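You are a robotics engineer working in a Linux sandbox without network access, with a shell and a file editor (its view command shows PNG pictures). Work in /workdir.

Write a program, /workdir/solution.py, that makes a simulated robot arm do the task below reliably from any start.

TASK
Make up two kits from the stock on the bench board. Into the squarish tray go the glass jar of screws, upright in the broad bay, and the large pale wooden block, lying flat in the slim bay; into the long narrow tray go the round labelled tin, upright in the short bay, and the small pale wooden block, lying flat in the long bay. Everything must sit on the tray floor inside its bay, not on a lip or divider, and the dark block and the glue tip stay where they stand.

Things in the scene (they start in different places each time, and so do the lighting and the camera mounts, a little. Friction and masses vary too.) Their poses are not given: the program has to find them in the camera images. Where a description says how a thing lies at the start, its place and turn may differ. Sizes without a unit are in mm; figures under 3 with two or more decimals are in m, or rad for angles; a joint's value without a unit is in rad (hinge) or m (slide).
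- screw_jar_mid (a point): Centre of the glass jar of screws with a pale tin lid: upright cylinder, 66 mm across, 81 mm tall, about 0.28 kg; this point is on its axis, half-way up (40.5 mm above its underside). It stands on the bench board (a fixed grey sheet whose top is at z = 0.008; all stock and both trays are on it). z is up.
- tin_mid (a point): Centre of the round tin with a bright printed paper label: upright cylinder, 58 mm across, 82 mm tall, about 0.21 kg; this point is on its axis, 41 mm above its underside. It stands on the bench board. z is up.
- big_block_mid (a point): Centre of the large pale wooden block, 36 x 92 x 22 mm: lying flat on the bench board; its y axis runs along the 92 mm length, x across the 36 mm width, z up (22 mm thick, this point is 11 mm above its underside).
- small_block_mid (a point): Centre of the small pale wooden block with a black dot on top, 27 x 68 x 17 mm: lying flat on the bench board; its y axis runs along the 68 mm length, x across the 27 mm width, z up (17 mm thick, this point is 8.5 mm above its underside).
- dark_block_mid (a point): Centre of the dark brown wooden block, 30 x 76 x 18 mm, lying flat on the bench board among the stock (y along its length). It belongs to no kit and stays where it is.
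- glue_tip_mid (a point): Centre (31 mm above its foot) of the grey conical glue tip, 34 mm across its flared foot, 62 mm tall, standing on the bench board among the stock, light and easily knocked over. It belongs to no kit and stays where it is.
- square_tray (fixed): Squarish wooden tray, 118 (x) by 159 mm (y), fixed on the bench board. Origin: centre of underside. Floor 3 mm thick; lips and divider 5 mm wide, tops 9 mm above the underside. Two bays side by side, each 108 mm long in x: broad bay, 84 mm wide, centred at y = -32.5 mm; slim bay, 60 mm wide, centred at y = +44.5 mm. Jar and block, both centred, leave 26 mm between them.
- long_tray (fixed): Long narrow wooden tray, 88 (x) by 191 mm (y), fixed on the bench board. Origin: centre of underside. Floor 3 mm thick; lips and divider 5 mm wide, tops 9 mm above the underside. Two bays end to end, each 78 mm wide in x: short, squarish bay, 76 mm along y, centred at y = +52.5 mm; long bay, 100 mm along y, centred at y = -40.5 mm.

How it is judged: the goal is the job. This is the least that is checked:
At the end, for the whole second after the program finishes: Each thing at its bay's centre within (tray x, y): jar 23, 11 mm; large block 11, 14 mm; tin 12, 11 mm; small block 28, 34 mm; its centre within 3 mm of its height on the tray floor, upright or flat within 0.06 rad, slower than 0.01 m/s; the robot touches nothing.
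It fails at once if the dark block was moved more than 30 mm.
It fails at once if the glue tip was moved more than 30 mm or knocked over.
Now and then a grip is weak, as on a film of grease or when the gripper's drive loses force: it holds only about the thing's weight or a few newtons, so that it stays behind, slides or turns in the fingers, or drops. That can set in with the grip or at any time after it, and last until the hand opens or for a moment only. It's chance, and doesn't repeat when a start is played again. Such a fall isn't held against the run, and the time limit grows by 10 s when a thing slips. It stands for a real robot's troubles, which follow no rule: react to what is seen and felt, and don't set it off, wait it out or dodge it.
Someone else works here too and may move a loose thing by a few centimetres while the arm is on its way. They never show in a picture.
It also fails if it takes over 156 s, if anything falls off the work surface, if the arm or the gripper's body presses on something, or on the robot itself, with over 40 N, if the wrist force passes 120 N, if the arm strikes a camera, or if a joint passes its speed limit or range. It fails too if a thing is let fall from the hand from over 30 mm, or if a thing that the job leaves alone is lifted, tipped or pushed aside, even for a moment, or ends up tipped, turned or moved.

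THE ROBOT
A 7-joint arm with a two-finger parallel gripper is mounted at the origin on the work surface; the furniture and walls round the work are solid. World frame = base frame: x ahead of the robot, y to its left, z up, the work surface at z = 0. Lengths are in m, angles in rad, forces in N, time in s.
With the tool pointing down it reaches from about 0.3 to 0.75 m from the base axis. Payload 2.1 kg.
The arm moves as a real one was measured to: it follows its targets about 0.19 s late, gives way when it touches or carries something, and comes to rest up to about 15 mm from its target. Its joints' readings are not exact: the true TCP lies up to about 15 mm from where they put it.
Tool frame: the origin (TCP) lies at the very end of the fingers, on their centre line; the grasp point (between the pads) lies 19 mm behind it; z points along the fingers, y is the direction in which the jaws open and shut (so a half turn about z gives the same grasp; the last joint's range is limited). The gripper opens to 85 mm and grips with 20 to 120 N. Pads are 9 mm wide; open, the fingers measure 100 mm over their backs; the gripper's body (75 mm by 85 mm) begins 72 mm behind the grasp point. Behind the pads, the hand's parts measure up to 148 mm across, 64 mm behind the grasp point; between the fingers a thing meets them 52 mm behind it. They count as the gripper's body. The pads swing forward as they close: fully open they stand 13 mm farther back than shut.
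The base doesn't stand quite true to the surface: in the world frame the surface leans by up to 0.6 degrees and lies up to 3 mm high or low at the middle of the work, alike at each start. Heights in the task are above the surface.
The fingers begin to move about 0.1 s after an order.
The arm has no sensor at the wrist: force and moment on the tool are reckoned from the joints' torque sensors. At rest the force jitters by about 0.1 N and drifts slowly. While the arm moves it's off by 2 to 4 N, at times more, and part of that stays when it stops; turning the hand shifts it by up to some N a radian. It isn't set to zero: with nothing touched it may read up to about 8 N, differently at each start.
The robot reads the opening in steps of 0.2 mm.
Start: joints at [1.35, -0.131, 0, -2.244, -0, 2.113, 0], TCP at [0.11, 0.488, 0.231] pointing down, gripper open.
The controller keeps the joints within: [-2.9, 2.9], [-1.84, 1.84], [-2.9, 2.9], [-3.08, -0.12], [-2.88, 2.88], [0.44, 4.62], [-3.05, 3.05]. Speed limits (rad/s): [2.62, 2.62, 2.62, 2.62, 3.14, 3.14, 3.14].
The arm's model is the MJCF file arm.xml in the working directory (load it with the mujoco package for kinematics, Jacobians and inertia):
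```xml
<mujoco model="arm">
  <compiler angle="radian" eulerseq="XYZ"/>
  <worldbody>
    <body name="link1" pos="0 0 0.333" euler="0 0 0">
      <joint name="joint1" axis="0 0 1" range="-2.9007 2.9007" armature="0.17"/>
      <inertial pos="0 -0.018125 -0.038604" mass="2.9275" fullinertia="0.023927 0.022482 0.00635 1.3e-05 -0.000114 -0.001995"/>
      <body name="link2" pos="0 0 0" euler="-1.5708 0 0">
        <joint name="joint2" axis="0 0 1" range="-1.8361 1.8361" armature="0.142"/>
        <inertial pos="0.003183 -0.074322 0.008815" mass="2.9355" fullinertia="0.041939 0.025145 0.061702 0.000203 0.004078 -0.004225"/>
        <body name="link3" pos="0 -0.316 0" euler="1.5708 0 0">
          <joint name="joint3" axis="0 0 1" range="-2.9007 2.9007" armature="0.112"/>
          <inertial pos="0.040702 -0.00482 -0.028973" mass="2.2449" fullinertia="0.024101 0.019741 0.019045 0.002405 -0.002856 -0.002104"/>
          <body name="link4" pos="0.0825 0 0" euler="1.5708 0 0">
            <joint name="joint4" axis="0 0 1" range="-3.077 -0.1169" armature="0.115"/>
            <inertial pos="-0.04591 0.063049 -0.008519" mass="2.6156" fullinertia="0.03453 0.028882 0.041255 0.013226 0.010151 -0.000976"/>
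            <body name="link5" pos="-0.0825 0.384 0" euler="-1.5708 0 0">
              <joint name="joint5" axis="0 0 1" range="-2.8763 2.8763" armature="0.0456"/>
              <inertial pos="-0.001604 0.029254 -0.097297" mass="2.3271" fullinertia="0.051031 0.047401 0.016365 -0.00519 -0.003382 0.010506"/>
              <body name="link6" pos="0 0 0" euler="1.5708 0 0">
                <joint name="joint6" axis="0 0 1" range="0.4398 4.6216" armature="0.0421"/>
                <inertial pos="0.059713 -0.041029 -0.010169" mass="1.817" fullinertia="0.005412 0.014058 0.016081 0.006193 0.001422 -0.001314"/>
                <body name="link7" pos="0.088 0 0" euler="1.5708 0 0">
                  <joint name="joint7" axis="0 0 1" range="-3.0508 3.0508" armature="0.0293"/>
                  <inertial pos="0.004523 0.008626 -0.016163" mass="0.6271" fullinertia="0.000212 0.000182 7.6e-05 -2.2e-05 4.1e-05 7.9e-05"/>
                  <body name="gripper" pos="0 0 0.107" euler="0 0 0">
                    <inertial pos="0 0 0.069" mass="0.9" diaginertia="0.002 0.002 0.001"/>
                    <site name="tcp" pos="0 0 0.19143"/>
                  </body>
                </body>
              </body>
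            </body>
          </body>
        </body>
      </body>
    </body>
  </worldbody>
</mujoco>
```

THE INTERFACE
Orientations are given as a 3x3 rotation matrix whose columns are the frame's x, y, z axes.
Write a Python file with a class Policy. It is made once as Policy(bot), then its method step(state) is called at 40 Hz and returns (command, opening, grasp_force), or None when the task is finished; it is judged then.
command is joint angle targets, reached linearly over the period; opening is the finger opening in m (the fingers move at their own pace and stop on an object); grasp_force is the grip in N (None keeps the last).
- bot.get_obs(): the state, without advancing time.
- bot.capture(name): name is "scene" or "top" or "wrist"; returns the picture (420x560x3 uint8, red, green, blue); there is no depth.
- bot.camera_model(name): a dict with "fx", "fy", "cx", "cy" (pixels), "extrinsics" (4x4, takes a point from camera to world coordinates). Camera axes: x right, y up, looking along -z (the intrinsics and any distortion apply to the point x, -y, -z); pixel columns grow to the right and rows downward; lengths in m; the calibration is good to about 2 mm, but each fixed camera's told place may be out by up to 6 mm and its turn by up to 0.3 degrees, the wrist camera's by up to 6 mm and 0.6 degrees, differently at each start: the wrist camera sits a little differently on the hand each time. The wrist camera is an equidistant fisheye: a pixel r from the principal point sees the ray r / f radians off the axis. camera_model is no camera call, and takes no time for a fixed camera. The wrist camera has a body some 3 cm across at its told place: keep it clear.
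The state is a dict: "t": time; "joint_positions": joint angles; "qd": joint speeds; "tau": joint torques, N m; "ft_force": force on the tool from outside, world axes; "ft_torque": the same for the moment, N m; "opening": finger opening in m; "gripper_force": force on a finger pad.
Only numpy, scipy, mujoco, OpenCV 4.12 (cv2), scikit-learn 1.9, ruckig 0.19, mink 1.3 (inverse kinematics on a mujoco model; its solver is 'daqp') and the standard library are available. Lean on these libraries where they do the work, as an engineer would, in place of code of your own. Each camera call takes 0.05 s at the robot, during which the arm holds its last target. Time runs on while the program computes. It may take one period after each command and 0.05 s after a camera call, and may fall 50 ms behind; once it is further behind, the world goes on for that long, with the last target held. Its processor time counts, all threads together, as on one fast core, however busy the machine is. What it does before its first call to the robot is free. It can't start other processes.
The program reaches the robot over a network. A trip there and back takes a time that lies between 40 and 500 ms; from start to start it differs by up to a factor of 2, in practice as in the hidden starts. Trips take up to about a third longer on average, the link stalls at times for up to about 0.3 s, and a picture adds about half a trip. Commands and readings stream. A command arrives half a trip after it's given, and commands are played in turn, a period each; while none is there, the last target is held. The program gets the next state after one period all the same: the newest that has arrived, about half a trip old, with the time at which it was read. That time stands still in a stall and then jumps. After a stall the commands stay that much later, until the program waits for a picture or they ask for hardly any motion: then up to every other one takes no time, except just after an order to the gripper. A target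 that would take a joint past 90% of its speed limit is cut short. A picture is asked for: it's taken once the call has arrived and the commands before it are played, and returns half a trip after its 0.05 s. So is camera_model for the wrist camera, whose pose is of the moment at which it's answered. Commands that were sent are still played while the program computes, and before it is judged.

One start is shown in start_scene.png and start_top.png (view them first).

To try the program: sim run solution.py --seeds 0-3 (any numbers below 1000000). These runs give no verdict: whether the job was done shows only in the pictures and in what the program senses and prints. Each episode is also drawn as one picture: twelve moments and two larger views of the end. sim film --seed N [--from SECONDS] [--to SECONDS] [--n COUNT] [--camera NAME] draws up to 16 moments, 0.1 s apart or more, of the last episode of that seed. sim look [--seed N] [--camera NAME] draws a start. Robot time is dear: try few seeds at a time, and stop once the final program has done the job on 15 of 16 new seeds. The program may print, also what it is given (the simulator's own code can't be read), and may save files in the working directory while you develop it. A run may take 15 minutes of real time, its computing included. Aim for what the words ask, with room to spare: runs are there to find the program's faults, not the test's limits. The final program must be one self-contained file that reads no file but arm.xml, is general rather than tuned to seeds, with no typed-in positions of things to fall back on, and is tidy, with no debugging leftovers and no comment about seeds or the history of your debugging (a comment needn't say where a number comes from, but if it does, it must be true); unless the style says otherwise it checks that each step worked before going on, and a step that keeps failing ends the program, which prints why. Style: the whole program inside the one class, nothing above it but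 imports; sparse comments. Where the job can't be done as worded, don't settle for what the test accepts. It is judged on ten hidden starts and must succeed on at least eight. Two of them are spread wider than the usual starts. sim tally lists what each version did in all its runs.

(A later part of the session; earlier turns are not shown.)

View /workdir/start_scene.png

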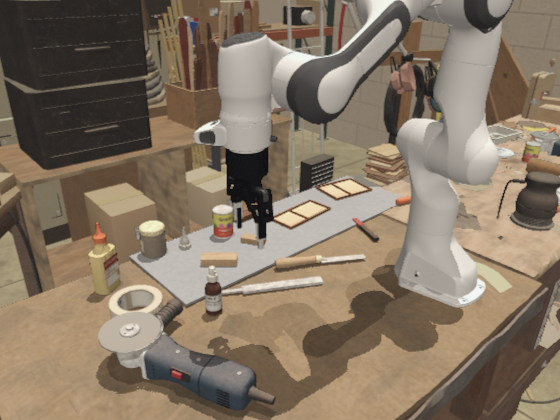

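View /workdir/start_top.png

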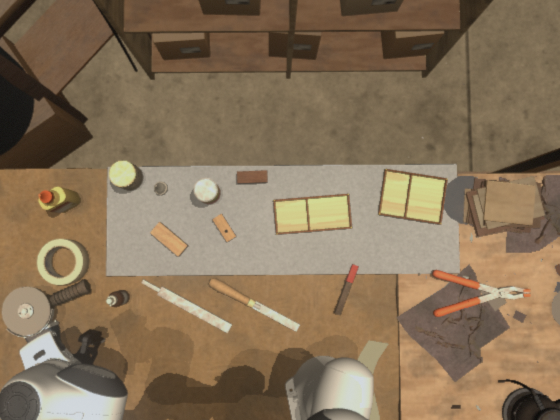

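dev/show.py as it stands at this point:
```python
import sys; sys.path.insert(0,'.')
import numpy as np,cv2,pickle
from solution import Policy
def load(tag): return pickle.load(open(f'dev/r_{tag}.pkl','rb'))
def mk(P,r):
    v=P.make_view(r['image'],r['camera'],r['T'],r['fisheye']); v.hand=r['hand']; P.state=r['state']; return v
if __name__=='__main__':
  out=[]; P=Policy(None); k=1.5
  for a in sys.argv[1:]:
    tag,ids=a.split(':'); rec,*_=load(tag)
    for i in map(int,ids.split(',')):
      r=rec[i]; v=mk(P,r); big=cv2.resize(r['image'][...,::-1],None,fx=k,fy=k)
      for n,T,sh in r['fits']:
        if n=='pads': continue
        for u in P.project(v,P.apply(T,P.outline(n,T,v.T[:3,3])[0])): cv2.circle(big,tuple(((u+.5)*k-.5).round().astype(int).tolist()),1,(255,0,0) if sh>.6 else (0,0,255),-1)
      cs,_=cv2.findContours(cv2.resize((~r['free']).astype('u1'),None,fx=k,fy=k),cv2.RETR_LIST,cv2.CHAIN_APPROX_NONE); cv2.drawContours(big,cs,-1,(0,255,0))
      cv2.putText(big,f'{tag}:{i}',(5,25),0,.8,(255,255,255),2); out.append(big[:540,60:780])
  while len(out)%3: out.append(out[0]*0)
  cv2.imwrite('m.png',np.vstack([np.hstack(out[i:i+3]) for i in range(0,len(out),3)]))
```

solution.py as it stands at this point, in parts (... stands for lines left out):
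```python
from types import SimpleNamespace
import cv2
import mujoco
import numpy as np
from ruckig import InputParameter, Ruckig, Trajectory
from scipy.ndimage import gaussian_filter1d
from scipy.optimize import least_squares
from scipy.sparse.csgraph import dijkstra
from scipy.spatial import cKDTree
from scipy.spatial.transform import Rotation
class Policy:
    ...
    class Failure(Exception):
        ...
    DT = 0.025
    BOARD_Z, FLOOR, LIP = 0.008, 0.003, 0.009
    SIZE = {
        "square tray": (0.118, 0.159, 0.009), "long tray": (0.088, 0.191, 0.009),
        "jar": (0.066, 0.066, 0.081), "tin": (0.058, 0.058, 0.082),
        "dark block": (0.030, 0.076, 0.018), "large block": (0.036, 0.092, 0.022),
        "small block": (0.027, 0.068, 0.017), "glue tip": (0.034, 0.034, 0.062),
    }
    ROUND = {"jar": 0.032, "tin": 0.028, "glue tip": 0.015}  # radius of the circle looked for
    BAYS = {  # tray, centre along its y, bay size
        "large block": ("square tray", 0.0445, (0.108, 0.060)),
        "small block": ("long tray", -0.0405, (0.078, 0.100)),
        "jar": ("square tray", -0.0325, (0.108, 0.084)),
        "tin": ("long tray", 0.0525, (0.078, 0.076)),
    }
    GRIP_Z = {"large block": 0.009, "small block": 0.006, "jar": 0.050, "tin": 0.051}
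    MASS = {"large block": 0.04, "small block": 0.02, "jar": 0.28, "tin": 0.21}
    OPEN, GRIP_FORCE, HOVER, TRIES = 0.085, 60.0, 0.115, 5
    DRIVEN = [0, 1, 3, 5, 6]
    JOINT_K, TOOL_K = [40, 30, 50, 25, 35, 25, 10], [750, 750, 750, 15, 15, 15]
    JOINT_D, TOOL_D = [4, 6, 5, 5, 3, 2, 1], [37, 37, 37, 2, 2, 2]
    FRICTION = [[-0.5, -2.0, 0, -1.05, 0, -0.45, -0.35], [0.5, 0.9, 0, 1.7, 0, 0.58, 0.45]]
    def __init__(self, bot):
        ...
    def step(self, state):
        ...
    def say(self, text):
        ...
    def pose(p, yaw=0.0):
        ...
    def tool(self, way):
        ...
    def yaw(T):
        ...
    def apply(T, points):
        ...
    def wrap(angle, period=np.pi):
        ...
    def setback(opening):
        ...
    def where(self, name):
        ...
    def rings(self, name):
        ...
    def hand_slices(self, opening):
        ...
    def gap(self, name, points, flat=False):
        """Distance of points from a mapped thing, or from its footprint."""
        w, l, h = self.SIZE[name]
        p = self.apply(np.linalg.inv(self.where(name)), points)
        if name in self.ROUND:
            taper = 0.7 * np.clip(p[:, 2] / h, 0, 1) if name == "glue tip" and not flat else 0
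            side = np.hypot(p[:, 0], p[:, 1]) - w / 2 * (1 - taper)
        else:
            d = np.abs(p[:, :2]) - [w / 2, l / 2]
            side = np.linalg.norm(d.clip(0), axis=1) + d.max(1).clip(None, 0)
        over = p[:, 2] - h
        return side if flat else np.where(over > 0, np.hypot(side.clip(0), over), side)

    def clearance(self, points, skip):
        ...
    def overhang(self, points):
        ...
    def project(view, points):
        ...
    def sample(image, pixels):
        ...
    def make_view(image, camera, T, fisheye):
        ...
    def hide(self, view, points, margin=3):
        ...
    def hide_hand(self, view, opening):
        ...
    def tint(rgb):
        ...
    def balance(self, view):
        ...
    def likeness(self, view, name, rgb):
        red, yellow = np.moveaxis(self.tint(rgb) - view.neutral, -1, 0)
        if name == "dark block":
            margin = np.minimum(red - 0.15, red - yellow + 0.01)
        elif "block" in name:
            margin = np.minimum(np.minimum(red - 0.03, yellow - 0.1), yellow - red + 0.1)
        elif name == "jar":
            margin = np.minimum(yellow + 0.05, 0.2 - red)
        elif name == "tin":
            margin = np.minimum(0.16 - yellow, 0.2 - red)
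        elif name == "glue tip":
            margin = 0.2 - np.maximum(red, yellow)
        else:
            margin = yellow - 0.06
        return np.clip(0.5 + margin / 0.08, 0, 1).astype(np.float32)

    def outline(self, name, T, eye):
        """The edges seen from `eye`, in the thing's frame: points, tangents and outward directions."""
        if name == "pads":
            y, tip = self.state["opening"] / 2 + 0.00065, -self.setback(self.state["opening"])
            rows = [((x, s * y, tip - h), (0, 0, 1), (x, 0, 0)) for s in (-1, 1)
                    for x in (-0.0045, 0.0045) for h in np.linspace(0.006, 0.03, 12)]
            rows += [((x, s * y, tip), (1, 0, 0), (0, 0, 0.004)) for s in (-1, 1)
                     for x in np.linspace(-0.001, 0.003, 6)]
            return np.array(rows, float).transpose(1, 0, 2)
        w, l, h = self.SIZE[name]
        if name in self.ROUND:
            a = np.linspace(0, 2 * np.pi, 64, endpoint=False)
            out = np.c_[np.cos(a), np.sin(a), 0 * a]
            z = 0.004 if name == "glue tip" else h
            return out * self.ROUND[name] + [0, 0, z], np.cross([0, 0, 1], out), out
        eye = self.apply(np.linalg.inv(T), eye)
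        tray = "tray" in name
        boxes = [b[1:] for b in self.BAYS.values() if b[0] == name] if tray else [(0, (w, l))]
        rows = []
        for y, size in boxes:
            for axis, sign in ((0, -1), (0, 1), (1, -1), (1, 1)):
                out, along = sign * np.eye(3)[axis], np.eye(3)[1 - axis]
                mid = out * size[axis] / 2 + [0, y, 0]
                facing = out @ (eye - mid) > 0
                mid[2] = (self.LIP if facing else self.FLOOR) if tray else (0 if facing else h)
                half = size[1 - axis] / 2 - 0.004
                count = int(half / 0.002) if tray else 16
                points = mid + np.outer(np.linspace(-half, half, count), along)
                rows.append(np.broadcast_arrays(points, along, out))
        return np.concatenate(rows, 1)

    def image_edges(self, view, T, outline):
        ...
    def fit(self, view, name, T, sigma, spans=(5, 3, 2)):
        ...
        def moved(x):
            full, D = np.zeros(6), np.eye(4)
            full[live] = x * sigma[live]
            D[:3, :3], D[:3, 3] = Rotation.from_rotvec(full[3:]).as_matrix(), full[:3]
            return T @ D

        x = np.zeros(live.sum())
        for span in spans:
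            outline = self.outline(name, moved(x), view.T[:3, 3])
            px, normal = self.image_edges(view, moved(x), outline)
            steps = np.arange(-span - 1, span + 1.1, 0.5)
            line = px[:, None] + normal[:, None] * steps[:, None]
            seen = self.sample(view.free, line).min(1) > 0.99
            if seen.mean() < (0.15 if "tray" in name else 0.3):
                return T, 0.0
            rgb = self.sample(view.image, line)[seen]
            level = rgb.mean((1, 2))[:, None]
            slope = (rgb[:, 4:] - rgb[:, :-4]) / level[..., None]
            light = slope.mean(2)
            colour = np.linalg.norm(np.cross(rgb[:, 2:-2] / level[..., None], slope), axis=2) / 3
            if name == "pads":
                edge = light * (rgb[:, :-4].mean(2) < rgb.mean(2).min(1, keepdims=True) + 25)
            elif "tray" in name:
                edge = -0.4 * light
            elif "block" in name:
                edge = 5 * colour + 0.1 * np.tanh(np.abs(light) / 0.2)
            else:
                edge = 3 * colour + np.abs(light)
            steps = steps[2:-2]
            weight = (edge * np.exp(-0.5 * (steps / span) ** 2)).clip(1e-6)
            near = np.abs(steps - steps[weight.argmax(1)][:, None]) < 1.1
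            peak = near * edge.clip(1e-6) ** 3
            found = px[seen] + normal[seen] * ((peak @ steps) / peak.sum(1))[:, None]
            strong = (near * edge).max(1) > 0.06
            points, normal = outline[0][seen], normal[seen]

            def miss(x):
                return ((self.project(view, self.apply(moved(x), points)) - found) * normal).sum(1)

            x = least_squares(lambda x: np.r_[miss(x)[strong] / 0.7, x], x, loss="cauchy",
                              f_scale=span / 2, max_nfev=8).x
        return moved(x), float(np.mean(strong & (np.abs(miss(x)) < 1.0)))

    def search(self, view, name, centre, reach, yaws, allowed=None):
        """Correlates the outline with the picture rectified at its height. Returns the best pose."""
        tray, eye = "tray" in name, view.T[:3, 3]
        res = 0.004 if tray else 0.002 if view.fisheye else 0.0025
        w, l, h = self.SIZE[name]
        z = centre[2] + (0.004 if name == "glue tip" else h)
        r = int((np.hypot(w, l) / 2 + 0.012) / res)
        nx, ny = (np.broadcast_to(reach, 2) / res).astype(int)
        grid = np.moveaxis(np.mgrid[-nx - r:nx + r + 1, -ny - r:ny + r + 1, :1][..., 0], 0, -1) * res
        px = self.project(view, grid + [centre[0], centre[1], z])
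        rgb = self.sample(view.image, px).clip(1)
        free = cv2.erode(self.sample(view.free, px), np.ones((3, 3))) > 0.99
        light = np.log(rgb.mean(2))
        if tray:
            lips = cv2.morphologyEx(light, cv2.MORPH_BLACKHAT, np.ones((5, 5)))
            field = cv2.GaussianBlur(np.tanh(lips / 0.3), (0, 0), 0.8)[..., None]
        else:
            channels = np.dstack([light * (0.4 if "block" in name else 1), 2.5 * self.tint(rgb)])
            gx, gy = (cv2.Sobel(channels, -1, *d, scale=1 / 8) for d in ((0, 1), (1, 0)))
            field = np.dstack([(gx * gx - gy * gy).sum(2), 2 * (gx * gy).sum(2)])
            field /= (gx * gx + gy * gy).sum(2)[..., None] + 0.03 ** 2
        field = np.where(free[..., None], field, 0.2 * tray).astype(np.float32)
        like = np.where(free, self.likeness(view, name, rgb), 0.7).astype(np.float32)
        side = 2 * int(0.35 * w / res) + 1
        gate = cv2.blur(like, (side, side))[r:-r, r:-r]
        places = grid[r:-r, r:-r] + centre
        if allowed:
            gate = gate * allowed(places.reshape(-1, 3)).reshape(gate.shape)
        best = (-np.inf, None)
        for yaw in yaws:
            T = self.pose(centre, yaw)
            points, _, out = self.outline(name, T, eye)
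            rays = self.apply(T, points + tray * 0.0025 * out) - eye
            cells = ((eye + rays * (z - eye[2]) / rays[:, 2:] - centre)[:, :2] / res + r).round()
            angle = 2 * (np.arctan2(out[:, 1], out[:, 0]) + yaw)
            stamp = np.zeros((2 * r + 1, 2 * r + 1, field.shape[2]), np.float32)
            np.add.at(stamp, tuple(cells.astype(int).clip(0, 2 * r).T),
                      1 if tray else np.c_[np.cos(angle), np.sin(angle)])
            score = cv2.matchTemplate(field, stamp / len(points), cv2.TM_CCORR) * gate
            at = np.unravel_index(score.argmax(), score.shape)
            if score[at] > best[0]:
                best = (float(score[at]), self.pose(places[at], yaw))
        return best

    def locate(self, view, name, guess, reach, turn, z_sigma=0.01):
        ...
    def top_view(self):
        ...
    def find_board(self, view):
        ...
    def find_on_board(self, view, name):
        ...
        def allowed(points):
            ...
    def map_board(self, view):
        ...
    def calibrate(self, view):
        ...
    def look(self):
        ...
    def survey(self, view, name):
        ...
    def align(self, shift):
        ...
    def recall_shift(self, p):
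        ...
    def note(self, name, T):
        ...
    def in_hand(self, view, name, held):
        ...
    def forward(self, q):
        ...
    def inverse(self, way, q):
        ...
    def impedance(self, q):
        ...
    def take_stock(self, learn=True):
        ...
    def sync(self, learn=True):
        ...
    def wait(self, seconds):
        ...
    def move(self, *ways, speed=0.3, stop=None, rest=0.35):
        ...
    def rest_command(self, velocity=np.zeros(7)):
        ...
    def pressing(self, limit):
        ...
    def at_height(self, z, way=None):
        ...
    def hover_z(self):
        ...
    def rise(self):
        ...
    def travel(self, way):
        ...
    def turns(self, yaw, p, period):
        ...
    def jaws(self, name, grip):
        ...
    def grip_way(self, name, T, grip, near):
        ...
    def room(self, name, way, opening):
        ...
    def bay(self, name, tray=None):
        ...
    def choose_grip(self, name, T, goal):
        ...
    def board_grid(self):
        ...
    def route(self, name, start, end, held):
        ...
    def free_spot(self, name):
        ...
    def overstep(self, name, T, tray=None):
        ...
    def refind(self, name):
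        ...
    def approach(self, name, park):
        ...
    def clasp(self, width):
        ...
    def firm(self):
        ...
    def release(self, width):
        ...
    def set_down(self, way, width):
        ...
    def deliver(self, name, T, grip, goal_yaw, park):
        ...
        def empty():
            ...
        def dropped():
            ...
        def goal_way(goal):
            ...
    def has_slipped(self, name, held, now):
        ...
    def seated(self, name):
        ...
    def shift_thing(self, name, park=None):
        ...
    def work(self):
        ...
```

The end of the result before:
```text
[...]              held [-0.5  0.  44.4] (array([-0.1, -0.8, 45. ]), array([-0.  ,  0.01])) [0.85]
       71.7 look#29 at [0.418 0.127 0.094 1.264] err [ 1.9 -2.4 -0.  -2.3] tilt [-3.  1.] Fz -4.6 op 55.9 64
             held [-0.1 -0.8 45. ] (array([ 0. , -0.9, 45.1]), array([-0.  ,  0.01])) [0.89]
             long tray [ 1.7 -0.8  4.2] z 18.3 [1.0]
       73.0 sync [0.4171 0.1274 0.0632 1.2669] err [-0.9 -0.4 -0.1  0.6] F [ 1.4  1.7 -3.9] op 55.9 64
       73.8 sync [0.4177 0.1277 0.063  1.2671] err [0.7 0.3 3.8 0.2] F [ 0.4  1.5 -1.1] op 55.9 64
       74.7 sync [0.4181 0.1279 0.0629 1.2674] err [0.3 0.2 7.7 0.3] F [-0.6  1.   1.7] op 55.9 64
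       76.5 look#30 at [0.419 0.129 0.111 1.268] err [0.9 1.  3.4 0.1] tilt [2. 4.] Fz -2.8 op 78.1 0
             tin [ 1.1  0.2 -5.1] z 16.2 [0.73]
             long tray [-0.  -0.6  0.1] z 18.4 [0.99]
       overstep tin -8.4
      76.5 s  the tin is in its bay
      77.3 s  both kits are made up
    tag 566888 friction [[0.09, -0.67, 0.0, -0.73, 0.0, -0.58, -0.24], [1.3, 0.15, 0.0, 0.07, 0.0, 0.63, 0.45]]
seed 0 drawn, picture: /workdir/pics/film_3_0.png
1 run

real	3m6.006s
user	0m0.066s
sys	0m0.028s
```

```bash
cd /workdir; python dev/show.py 566888:15,16,18,21,22,23,27,29,30
```

View /workdir/m.png

View /workdir/pics/film_3_0.png

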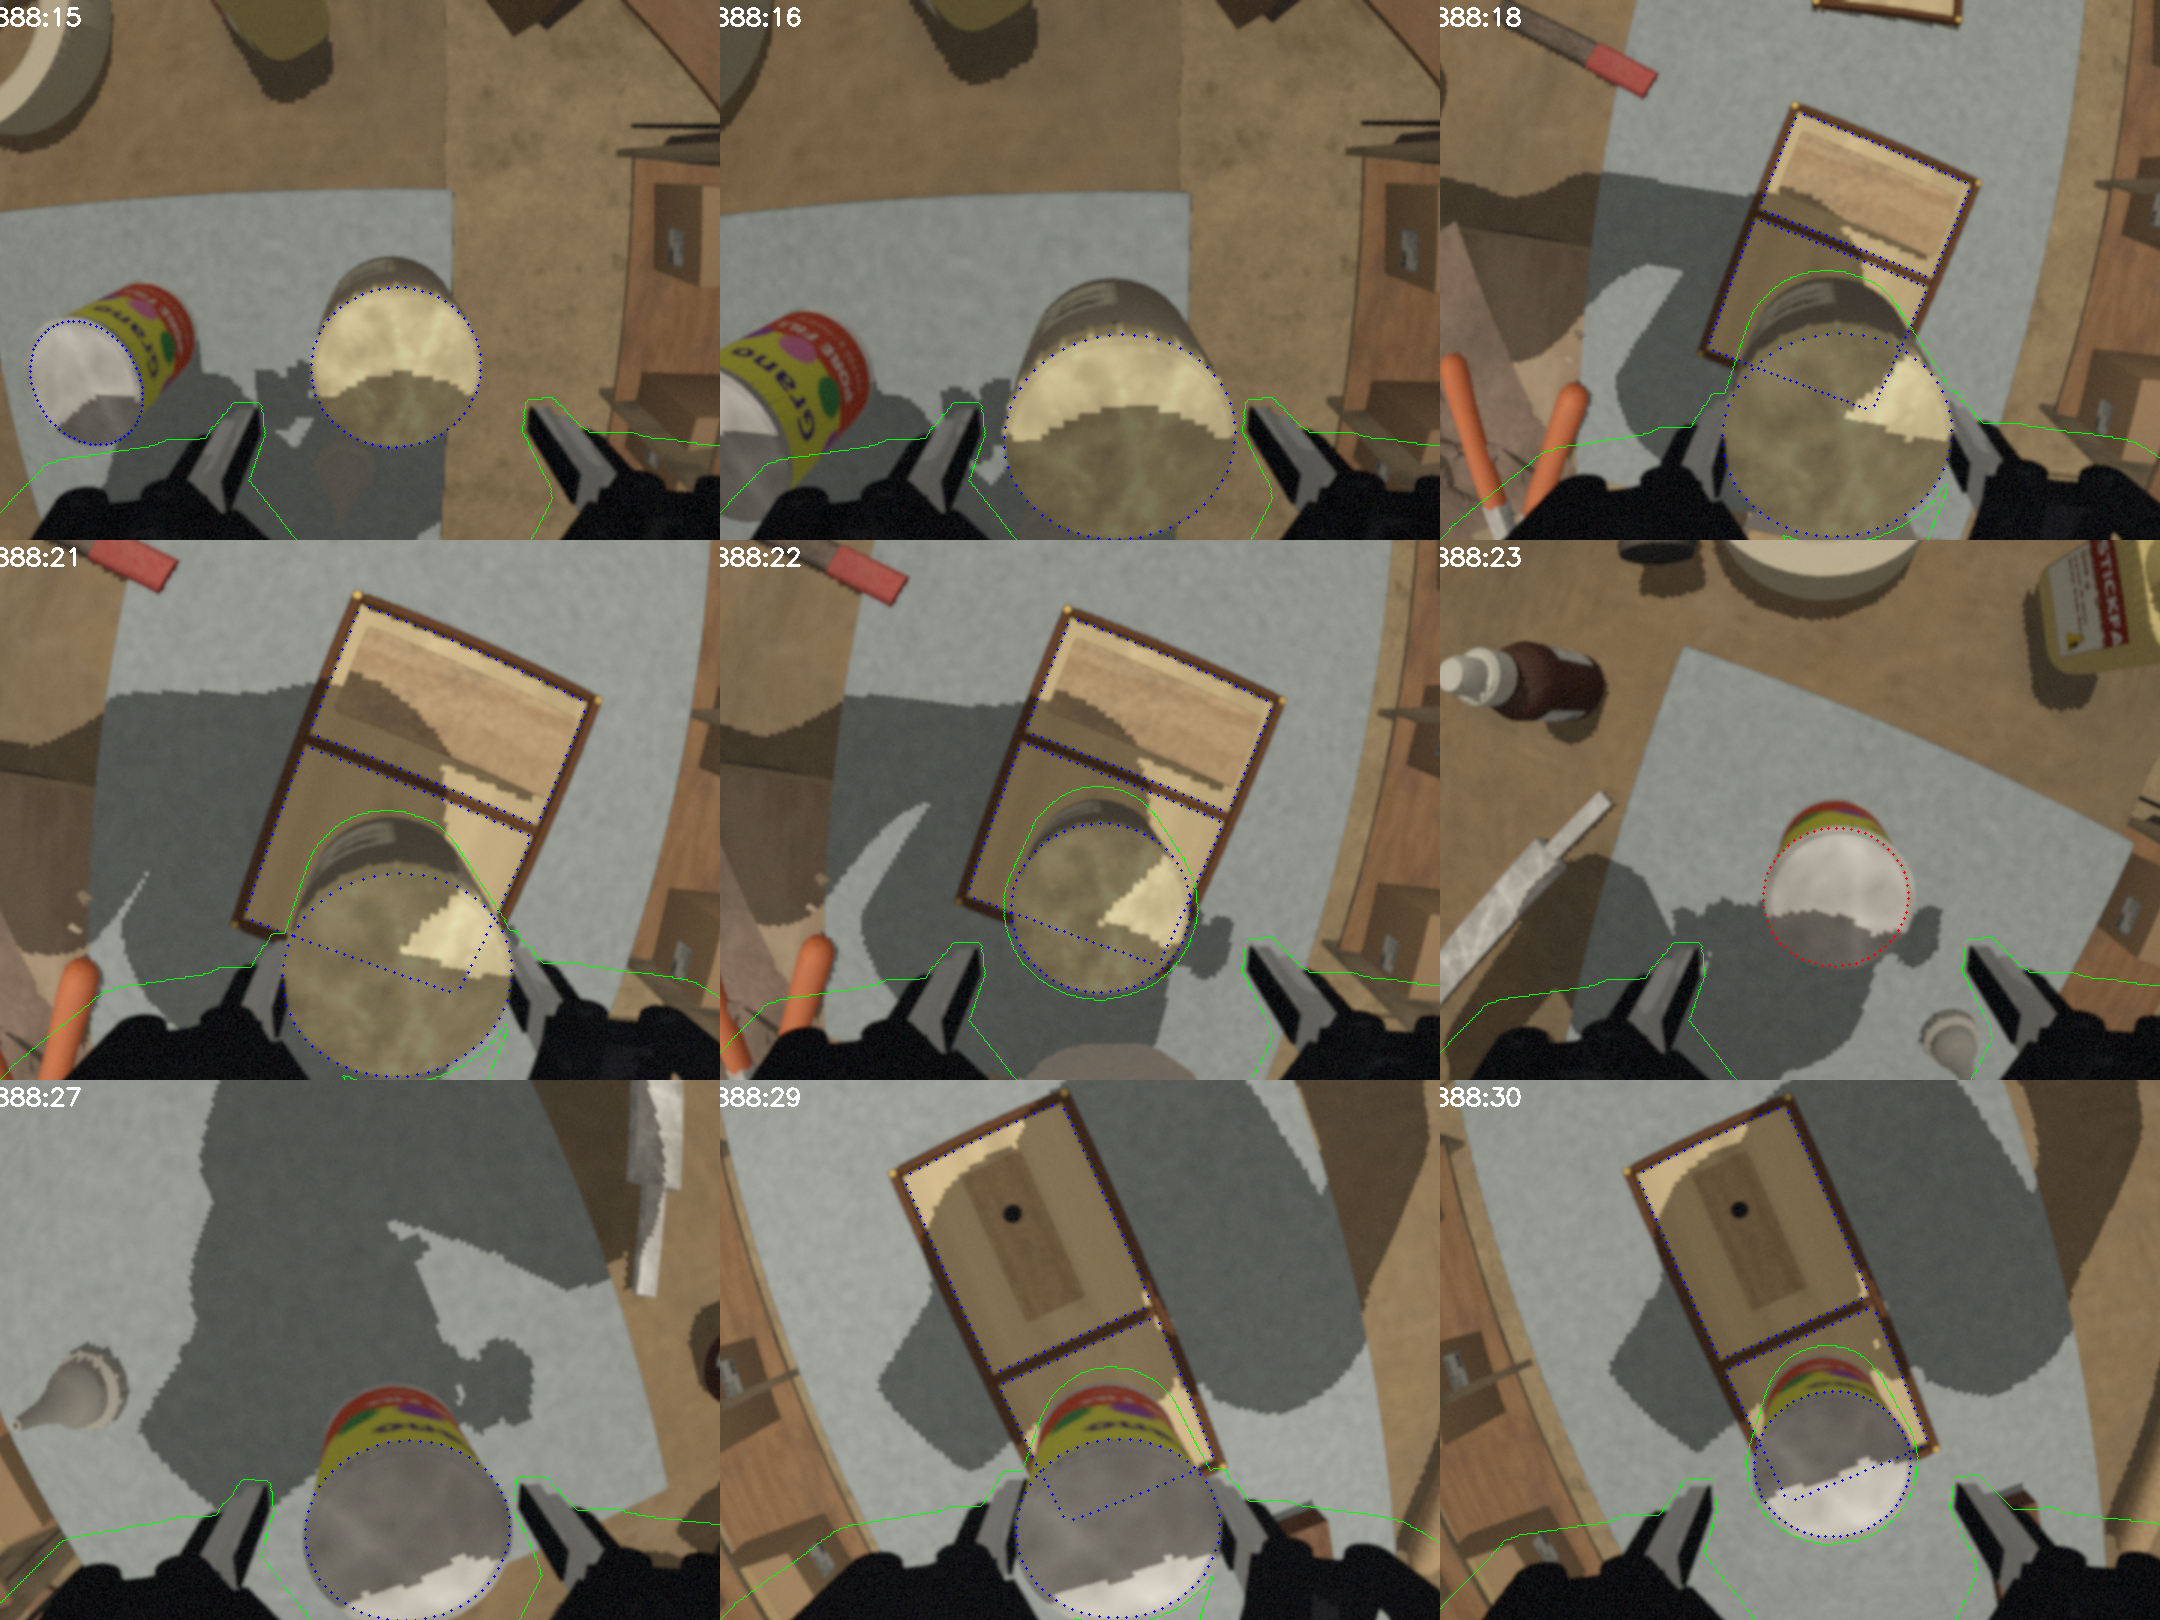

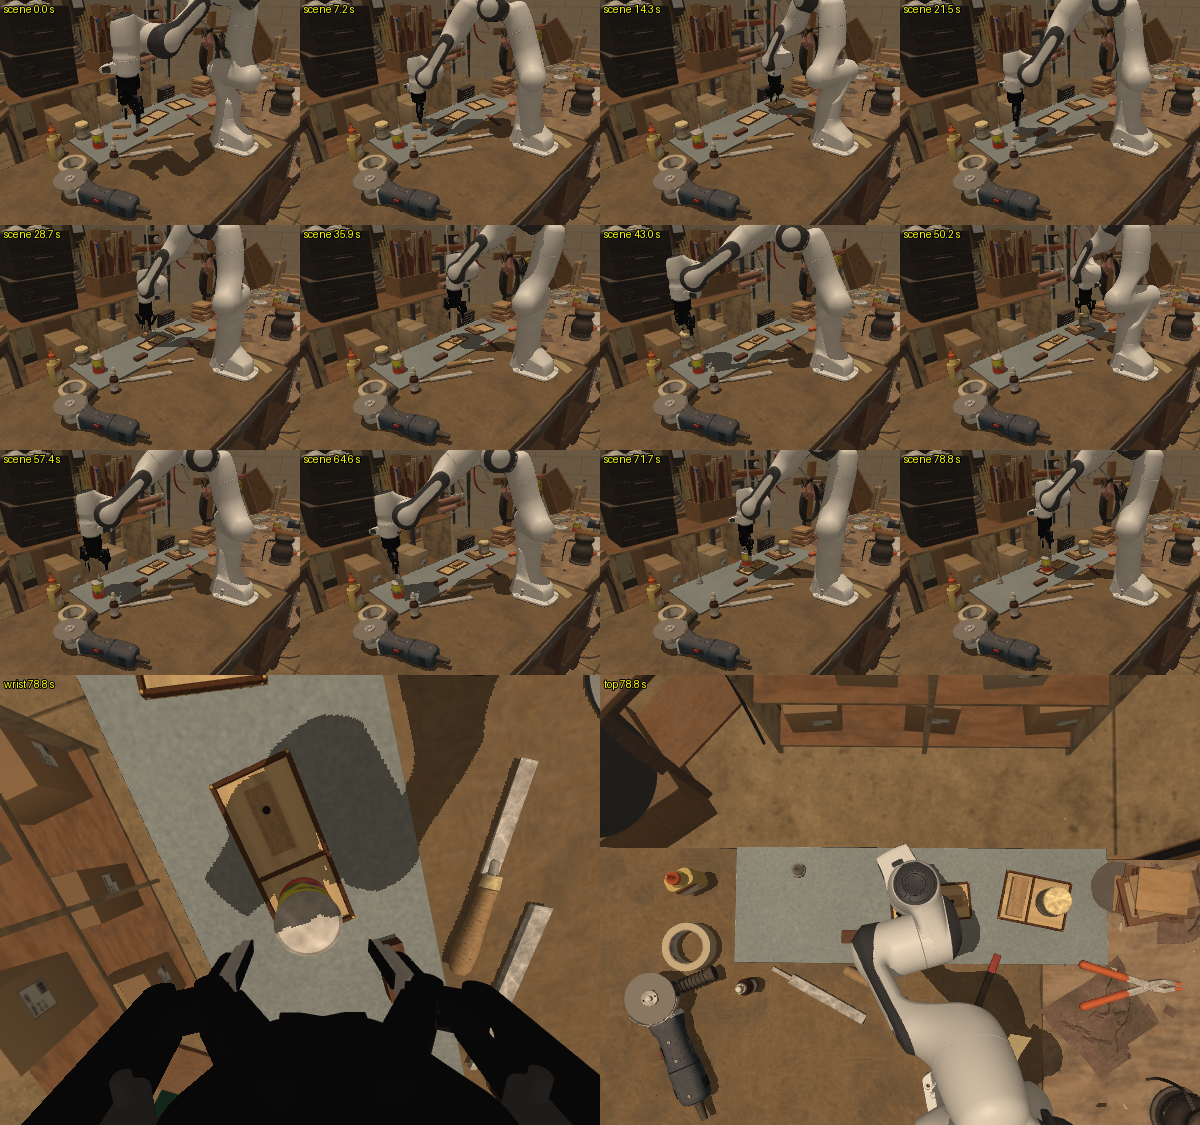

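```bash
cd /workdir; python - <<'E'
s=open('solution.py').read()
def rep(a,b):
    global s
    assert s.count(a)==1,(s.count(a),a); s=s.replace(a,b)
rep('''            x = least_squares(lambda x: np.r_[miss(x)[strong] / 0.7, x], x, loss="cauchy",
                              f_scale=span / 2, max_nfev=8).x
''','''            for _ in range(2):
                trust = strong / np.sqrt(1 + (2 * miss(x) / span) ** 2)
                x = least_squares(lambda x: np.r_[miss(x) * trust, x], x, max_nfev=3).x
''')
rep('''        if name in self.ROUND:
            a = np.linspace(0, 2 * np.pi, 64, endpoint=False)
            out = np.c_[np.cos(a), np.sin(a), 0 * a]
            z = 0.004 if name == "glue tip" else h
            return out * self.ROUND[name] + [0, 0, z], np.cross([0, 0, 1], out), out
        eye = self.apply(np.linalg.inv(T), eye)
''','''        eye = self.apply(np.linalg.inv(T), eye)
        if name in self.ROUND:
            a = np.linspace(0, 2 * np.pi, 64, endpoint=False)
            out = np.c_[np.cos(a), np.sin(a), 0 * a]
            z = 0.004 if name == "glue tip" else h
            points = out * self.ROUND[name] + [0, 0, z]
            if name != "glue tip":
                foot = out[out @ eye > w / 2 + 0.03 * eye[2]]
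                points, out = np.vstack([points, foot * self.FOOT[name][0] + [0, 0, self.FOOT[name][1]]]), np.vstack([out, foot])
            return points, np.cross([0, 0, 1], out), out
''')
rep("    BAYS = {",'    FOOT = {"jar": (0.033, 0.003), "tin": (0.029, 0.002)}\n    BAYS = {')
rep("edge = 3 * colour + np.abs(light)","edge = 5 * colour + 0.2 * np.tanh(np.abs(light) / 0.2)")
rep('"tin": 0.028','"tin": 0.029')
open('solution.py','w').write(s)
E
cp dev/r_566888.pkl dev/r_a.pkl
cat > dev/cyl.py <<'E'
import sys; sys.path.insert(0,'dev')
from show import *
np.set_printoptions(suppress=True,linewidth=200,precision=1)
rec,*_=load('a'); P=Policy(None); out=[]
for name,ids in (('jar',(15,16,17,18,21,22)),('tin',(23,25,26,27,29,30))):
  for i in ids:
    r=rec[i]; v=mk(P,r); P.hide_hand(v,r['state']['opening']); T0=[f for f in r['fits'] if f[0]==name][0][1]
    print(name,i,T0[:3,3]*1e3,end=' ')
    r0=P.ROUND[name]
    for dr in (-.001,0,.001):
        P.ROUND[name]=r0+dr; T,sh=P.fit(v,name,T0,[.01,.01,.01,0,0,0]); print('|',T[:3,3]*1e3,round(sh,2),end='')
    P.ROUND[name]=r0
    T,sh=P.fit(v,name,T0,[.01,.01,.01,0.1,0.1,0]); print('| tilt',T[:3,3]*1e3,T[:2,2]*1e3,round(sh,2))
    T,sh=P.fit(v,name,T0,[.01,.01,.01,0,0,0])
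    k=2.4; big=cv2.resize((255*(r['image'][...,::-1]/255)**.75).astype('u1'),None,fx=k,fy=k,interpolation=cv2.INTER_CUBIC)
    for u in P.project(v,P.apply(T,P.outline(name,T,v.T[:3,3])[0])): cv2.circle(big,tuple(((u+.5)*k-.5).round().astype(int).tolist()),1,(255,0,0),-1)
    out.append(big[380:900,490:980])
cv2.imwrite('m.png',np.vstack([np.hstack(out[i:i+4]) for i in range(0,12,4)]))
E
python dev/cyl.py
```

View /workdir/m.png

```text
jar 15 [522.7 473.8  20.4] | [522.5 475.3  25.3] 0.7| [522.9 473.1  19.3] 0.76| [523.1 471.7  14.7] 0.9| tilt [523.9 472.3  20.5] [-16.7  22.3] 0.92
jar 16 [522.3 474.4  19. ] | [522.  476.1  22.5] 0.73| [522.3 474.   18.5] 0.79| [522.6 472.2  14.9] 0.9| tilt [523.4 473.1  18.4] [-14.9  12.3] 0.95
jar 17 [525.1 475.7 117.5] | [525.2 476.8 120.1] 0.46| [525.3 475.1 116.5] 0.81| [525.5 473.7 113.5] 0.86| tilt [526.2 474.5 116.5] [-9.2 10.1] 0.98
jar 18 [ 421.2 -201.6  116.7] | [ 422.2 -201.9  117.1] 0.76| [ 421.5 -202.2  115.8] 0.85| [ 421.2 -201.6  115.1] 0.58| tilt [ 422.  -202.5  116.1] [17.1 -5.2] 0.88
jar 21 [ 420.1 -209.4   38.1] | [ 420.9 -209.3   39.1] 0.71| [ 420.6 -209.9   37.2] 0.83| [ 420.2 -209.5   36.5] 0.57| tilt [ 421.3 -210.1   37.7] [-1.8 -2.3] 0.92
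jar 22 [ 420.9 -206.8   22.4] | [ 420.5 -205.2   27.8] 0.76| [ 421.2 -207.1   22.2] 0.72| [ 421.7 -209.2   16.4] 0.63| tilt [ 421.8 -210.9   21.6] [-10.   51.1] 0.9
tin 23 [389.3 467.7  16.3] | [389.7 470.   23.6] 0.73| [391.  468.   16.9] 0.73| [392.2 466.   10.1] 0.77| tilt [393.2 466.   16.7] [-29.4  27.2] 0.96
tin 25 [391.3 467.8  14.2] | [391.5 468.3  13.2] 0.57| [392.2 470.7   6.1] 0.61| [392.  471.2  10.3] 0.76| tilt [394.5 472.2   6.2] [-31.5 -21.1] 0.79
tin 26 [390.7 467.9  15.2] | [390.9 468.3  14.3] 0.52| [391.  469.5  16.7] 0.64| [391.6 471.5  11.1] 0.76| tilt [393.6 471.4  16.7] [-35.3 -27.9] 0.94
tin 27 [389.2 467.9  17.5] | [389.  467.   22.2] 0.67| [389.9 469.8  17.3] 0.57| [390.6 471.9  13. ] 0.62| tilt [392.6 472.5  16.7] [-35.6 -34. ] 0.98
tin 29 [417.  127.2  48.7] | [417.3 128.1  47.2] 0.54| [417.9 130.6  42.4] 0.56| [417.8 130.7  45.4] 0.68| tilt [420.3 133.2  41.8] [-18.1 -37. ] 0.98
tin 30 [418.5 128.3  16.2] | [418.7 129.2  14.1] 0.59| [419.4 131.5   8.3] 0.59| [419.  132.1  11.5] 0.86| tilt [421.2 132.7   8.9] [-23.3 -19.4] 0.82
```

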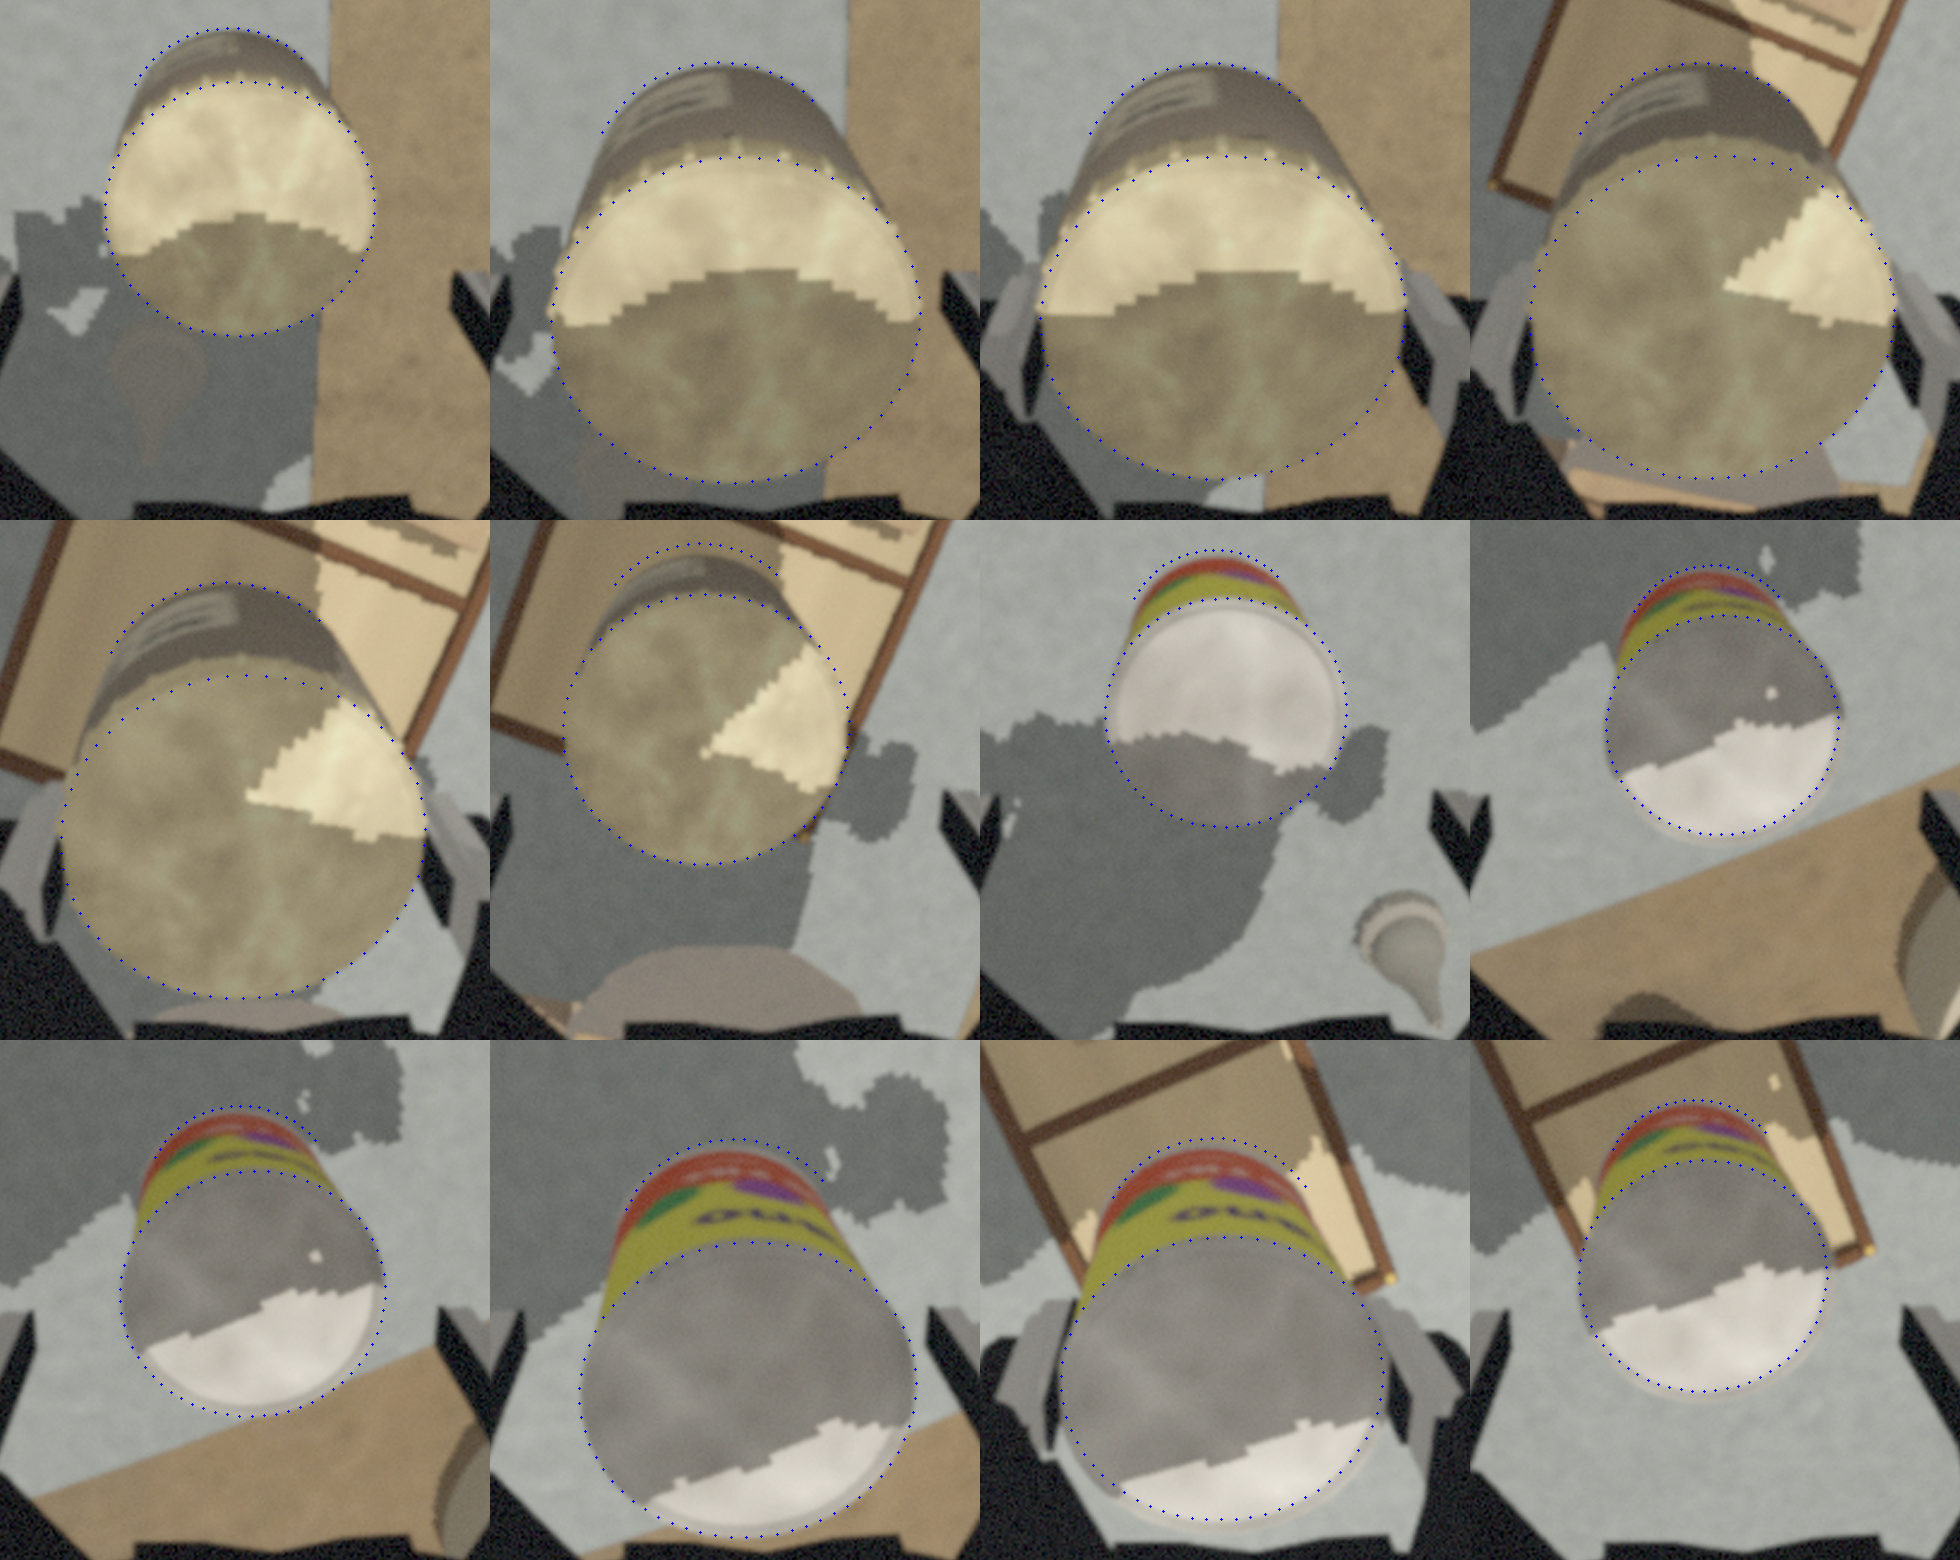

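```bash
cd /workdir; python - <<'E'
s=open('solution.py').read()
def rep(a,b):
    global s
    assert s.count(a)==1,(s.count(a),a); s=s.replace(a,b)
a=s.index('            z = 0.004 if name == "glue tip" else h\n'); b=s.index("            return points, np.cross")
s=s[:a]+'''            radius, top, skirt, foot = self.ROUND[name]
            facing = out @ eye - radius
            points = out * radius + np.outer(np.where(facing > 0, skirt, top), [0, 0, 1])
            if foot:
                near = out[facing > 0.03 * eye[2]]
                points, out = np.vstack([points, near * foot[0] + [0, 0, foot[1]]]), np.vstack([out, near])
'''+s[b:]
a=s.index('    ROUND = {'); b=s.index('    BAYS = {')
s=s[:a]+'''    ROUND = {  # rim radius, heights of the rim's upper and lower edge, radius and height of the foot
        "jar": (0.033, 0.081, 0.069, (0.033, 0.003)),
        "tin": (0.029, 0.082, 0.078, (0.0285, 0.006)),
        "glue tip": (0.015, 0.004, 0.004, None),
    }
'''+s[b:]
rep('z = centre[2] + (0.004 if name == "glue tip" else h)','z = centre[2] + (self.ROUND[name][1] if name in self.ROUND else h)')
rep('''            elif "block" in name:
                edge = 5 * colour + 0.1 * np.tanh(np.abs(light) / 0.2)
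            else:
                edge = 5 * colour + 0.2 * np.tanh(np.abs(light) / 0.2)''','''            else:
                edge = 5 * colour + 0.1 * np.tanh(np.abs(light) / 0.2)''')
open('solution.py','w').write(s)
E
cat > dev/cyl2.py <<'E'
import sys; sys.path.insert(0,'dev')
from show import *
import itertools
np.set_printoptions(suppress=True,linewidth=200,precision=1)
rec,*_=load('a'); P=Policy(None)
for name,ids,G in (('jar',(15,16,17,18,21,22),([.032,.0325,.033],[.081],[.067,.07,.073],[.031,.032,.033],[.003])),('tin',(23,25,26,27,29,30),([.0288,.0293],[.082],[.076,.078,.08],[.0275,.0285],[.004,.007,.01]))):
  V=[]
  for i in ids:
    r=rec[i]; v=mk(P,r); P.hide_hand(v,r['state']['opening']); V.append((v,[f for f in r['fits'] if f[0]==name][0][1]))
  res=[]
  for g in itertools.product(*G):
    P.ROUND[name]=(*g[:3],g[3:]); F=[P.fit(v,name,T,[.01,.01,.01,0,0,0],(7,4,2)) for v,T in V]
    res.append((np.mean([f[1] for f in F]),g,np.array([f[0][2,3]*1e3 for f in F]),np.array([f[1]*100 for f in F])))
  for r in sorted(res,key=lambda r:-r[0])[:7]: print(name,*r)
E
python dev/cyl2.py
```

```text
jar 0.9188442748860517 (0.033, 0.081, 0.07, 0.033, 0.003) [ 14.3  14.9 113.6 113.1  34.6  13.6] [97.6 92.9 83.9 96.7 93.3 86.9]
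jar 0.9168483457640084 (0.0325, 0.081, 0.073, 0.032, 0.003) [ 18.1  17.7 116.5 116.3  37.6  17.2] [96.4 92.9 93.3 93.3 85.  89.2]
jar 0.9041738382099828 (0.032, 0.081, 0.073, 0.031, 0.003) [ 21.3  19.9 118.9 118.6  40.   20.5] [95.2 86.9 90.  91.7 88.3 90.4]
jar 0.9029684569050606 (0.032, 0.081, 0.07, 0.032, 0.003) [ 20.   18.8 117.3 117.   38.4  19.1] [96.4 91.8 87.1 93.4 88.5 84.5]
jar 0.901585795608566 (0.0325, 0.081, 0.067, 0.033, 0.003) [ 16.2  16.1 114.5 113.9  35.5  15.4] [95.2 85.9 87.1 91.9 90.3 90.5]
jar 0.8958838582740972 (0.033, 0.081, 0.073, 0.032, 0.003) [ 15.7  16.1 115.1 114.7  36.1  15. ] [92.9 85.7 88.1 93.3 88.3 89.2]
jar 0.8820015424696445 (0.0325, 0.081, 0.07, 0.032, 0.003) [ 17.6  17.1 115.9 115.6  36.9  16.7] [92.9 89.3 85.2 85.2 85.  91.6]
tin 0.8538645087664695 (0.0293, 0.082, 0.076, 0.0275, 0.004) [14.3 13.9 14.2 14.7 46.9 14.4] [95.2 83.3 84.7 83.5 79.6 85.9]
tin 0.8417494670824303 (0.0293, 0.082, 0.078, 0.0285, 0.007) [14.1 14.2 14.6 15.1 47.2 14.9] [92.9 79.8 81.2 81.2 83.  87.1]
tin 0.8410289272941881 (0.0293, 0.082, 0.078, 0.0275, 0.004) [14.5 14.4 14.7 15.2 47.5 15.1] [96.4 81.  81.2 82.4 75.5 88.2]
tin 0.8402894491129785 (0.0288, 0.082, 0.078, 0.0285, 0.01) [17.3 17.5 17.6 17.4 49.3 17.9] [90.5 81.  83.5 81.2 83.3 84.7]
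tin 0.8382058594324896 (0.0288, 0.082, 0.076, 0.0275, 0.004) [17.1 17.  17.1 16.7 48.4 17.4] [97.6 78.6 81.2 81.4 75.9 88.2]
tin 0.8364145658263303 (0.0293, 0.082, 0.08, 0.0285, 0.01) [14.7 15.1 15.4 15.9 48.4 15.7] [94.  79.8 81.2 80.  83.3 83.5]
tin 0.833494741565877 (0.0288, 0.082, 0.076, 0.0275, 0.007) [17.4 17.1 17.2 16.9 48.9 17.4] [97.6 78.6 81.2 79.1 77.8 85.9]
```

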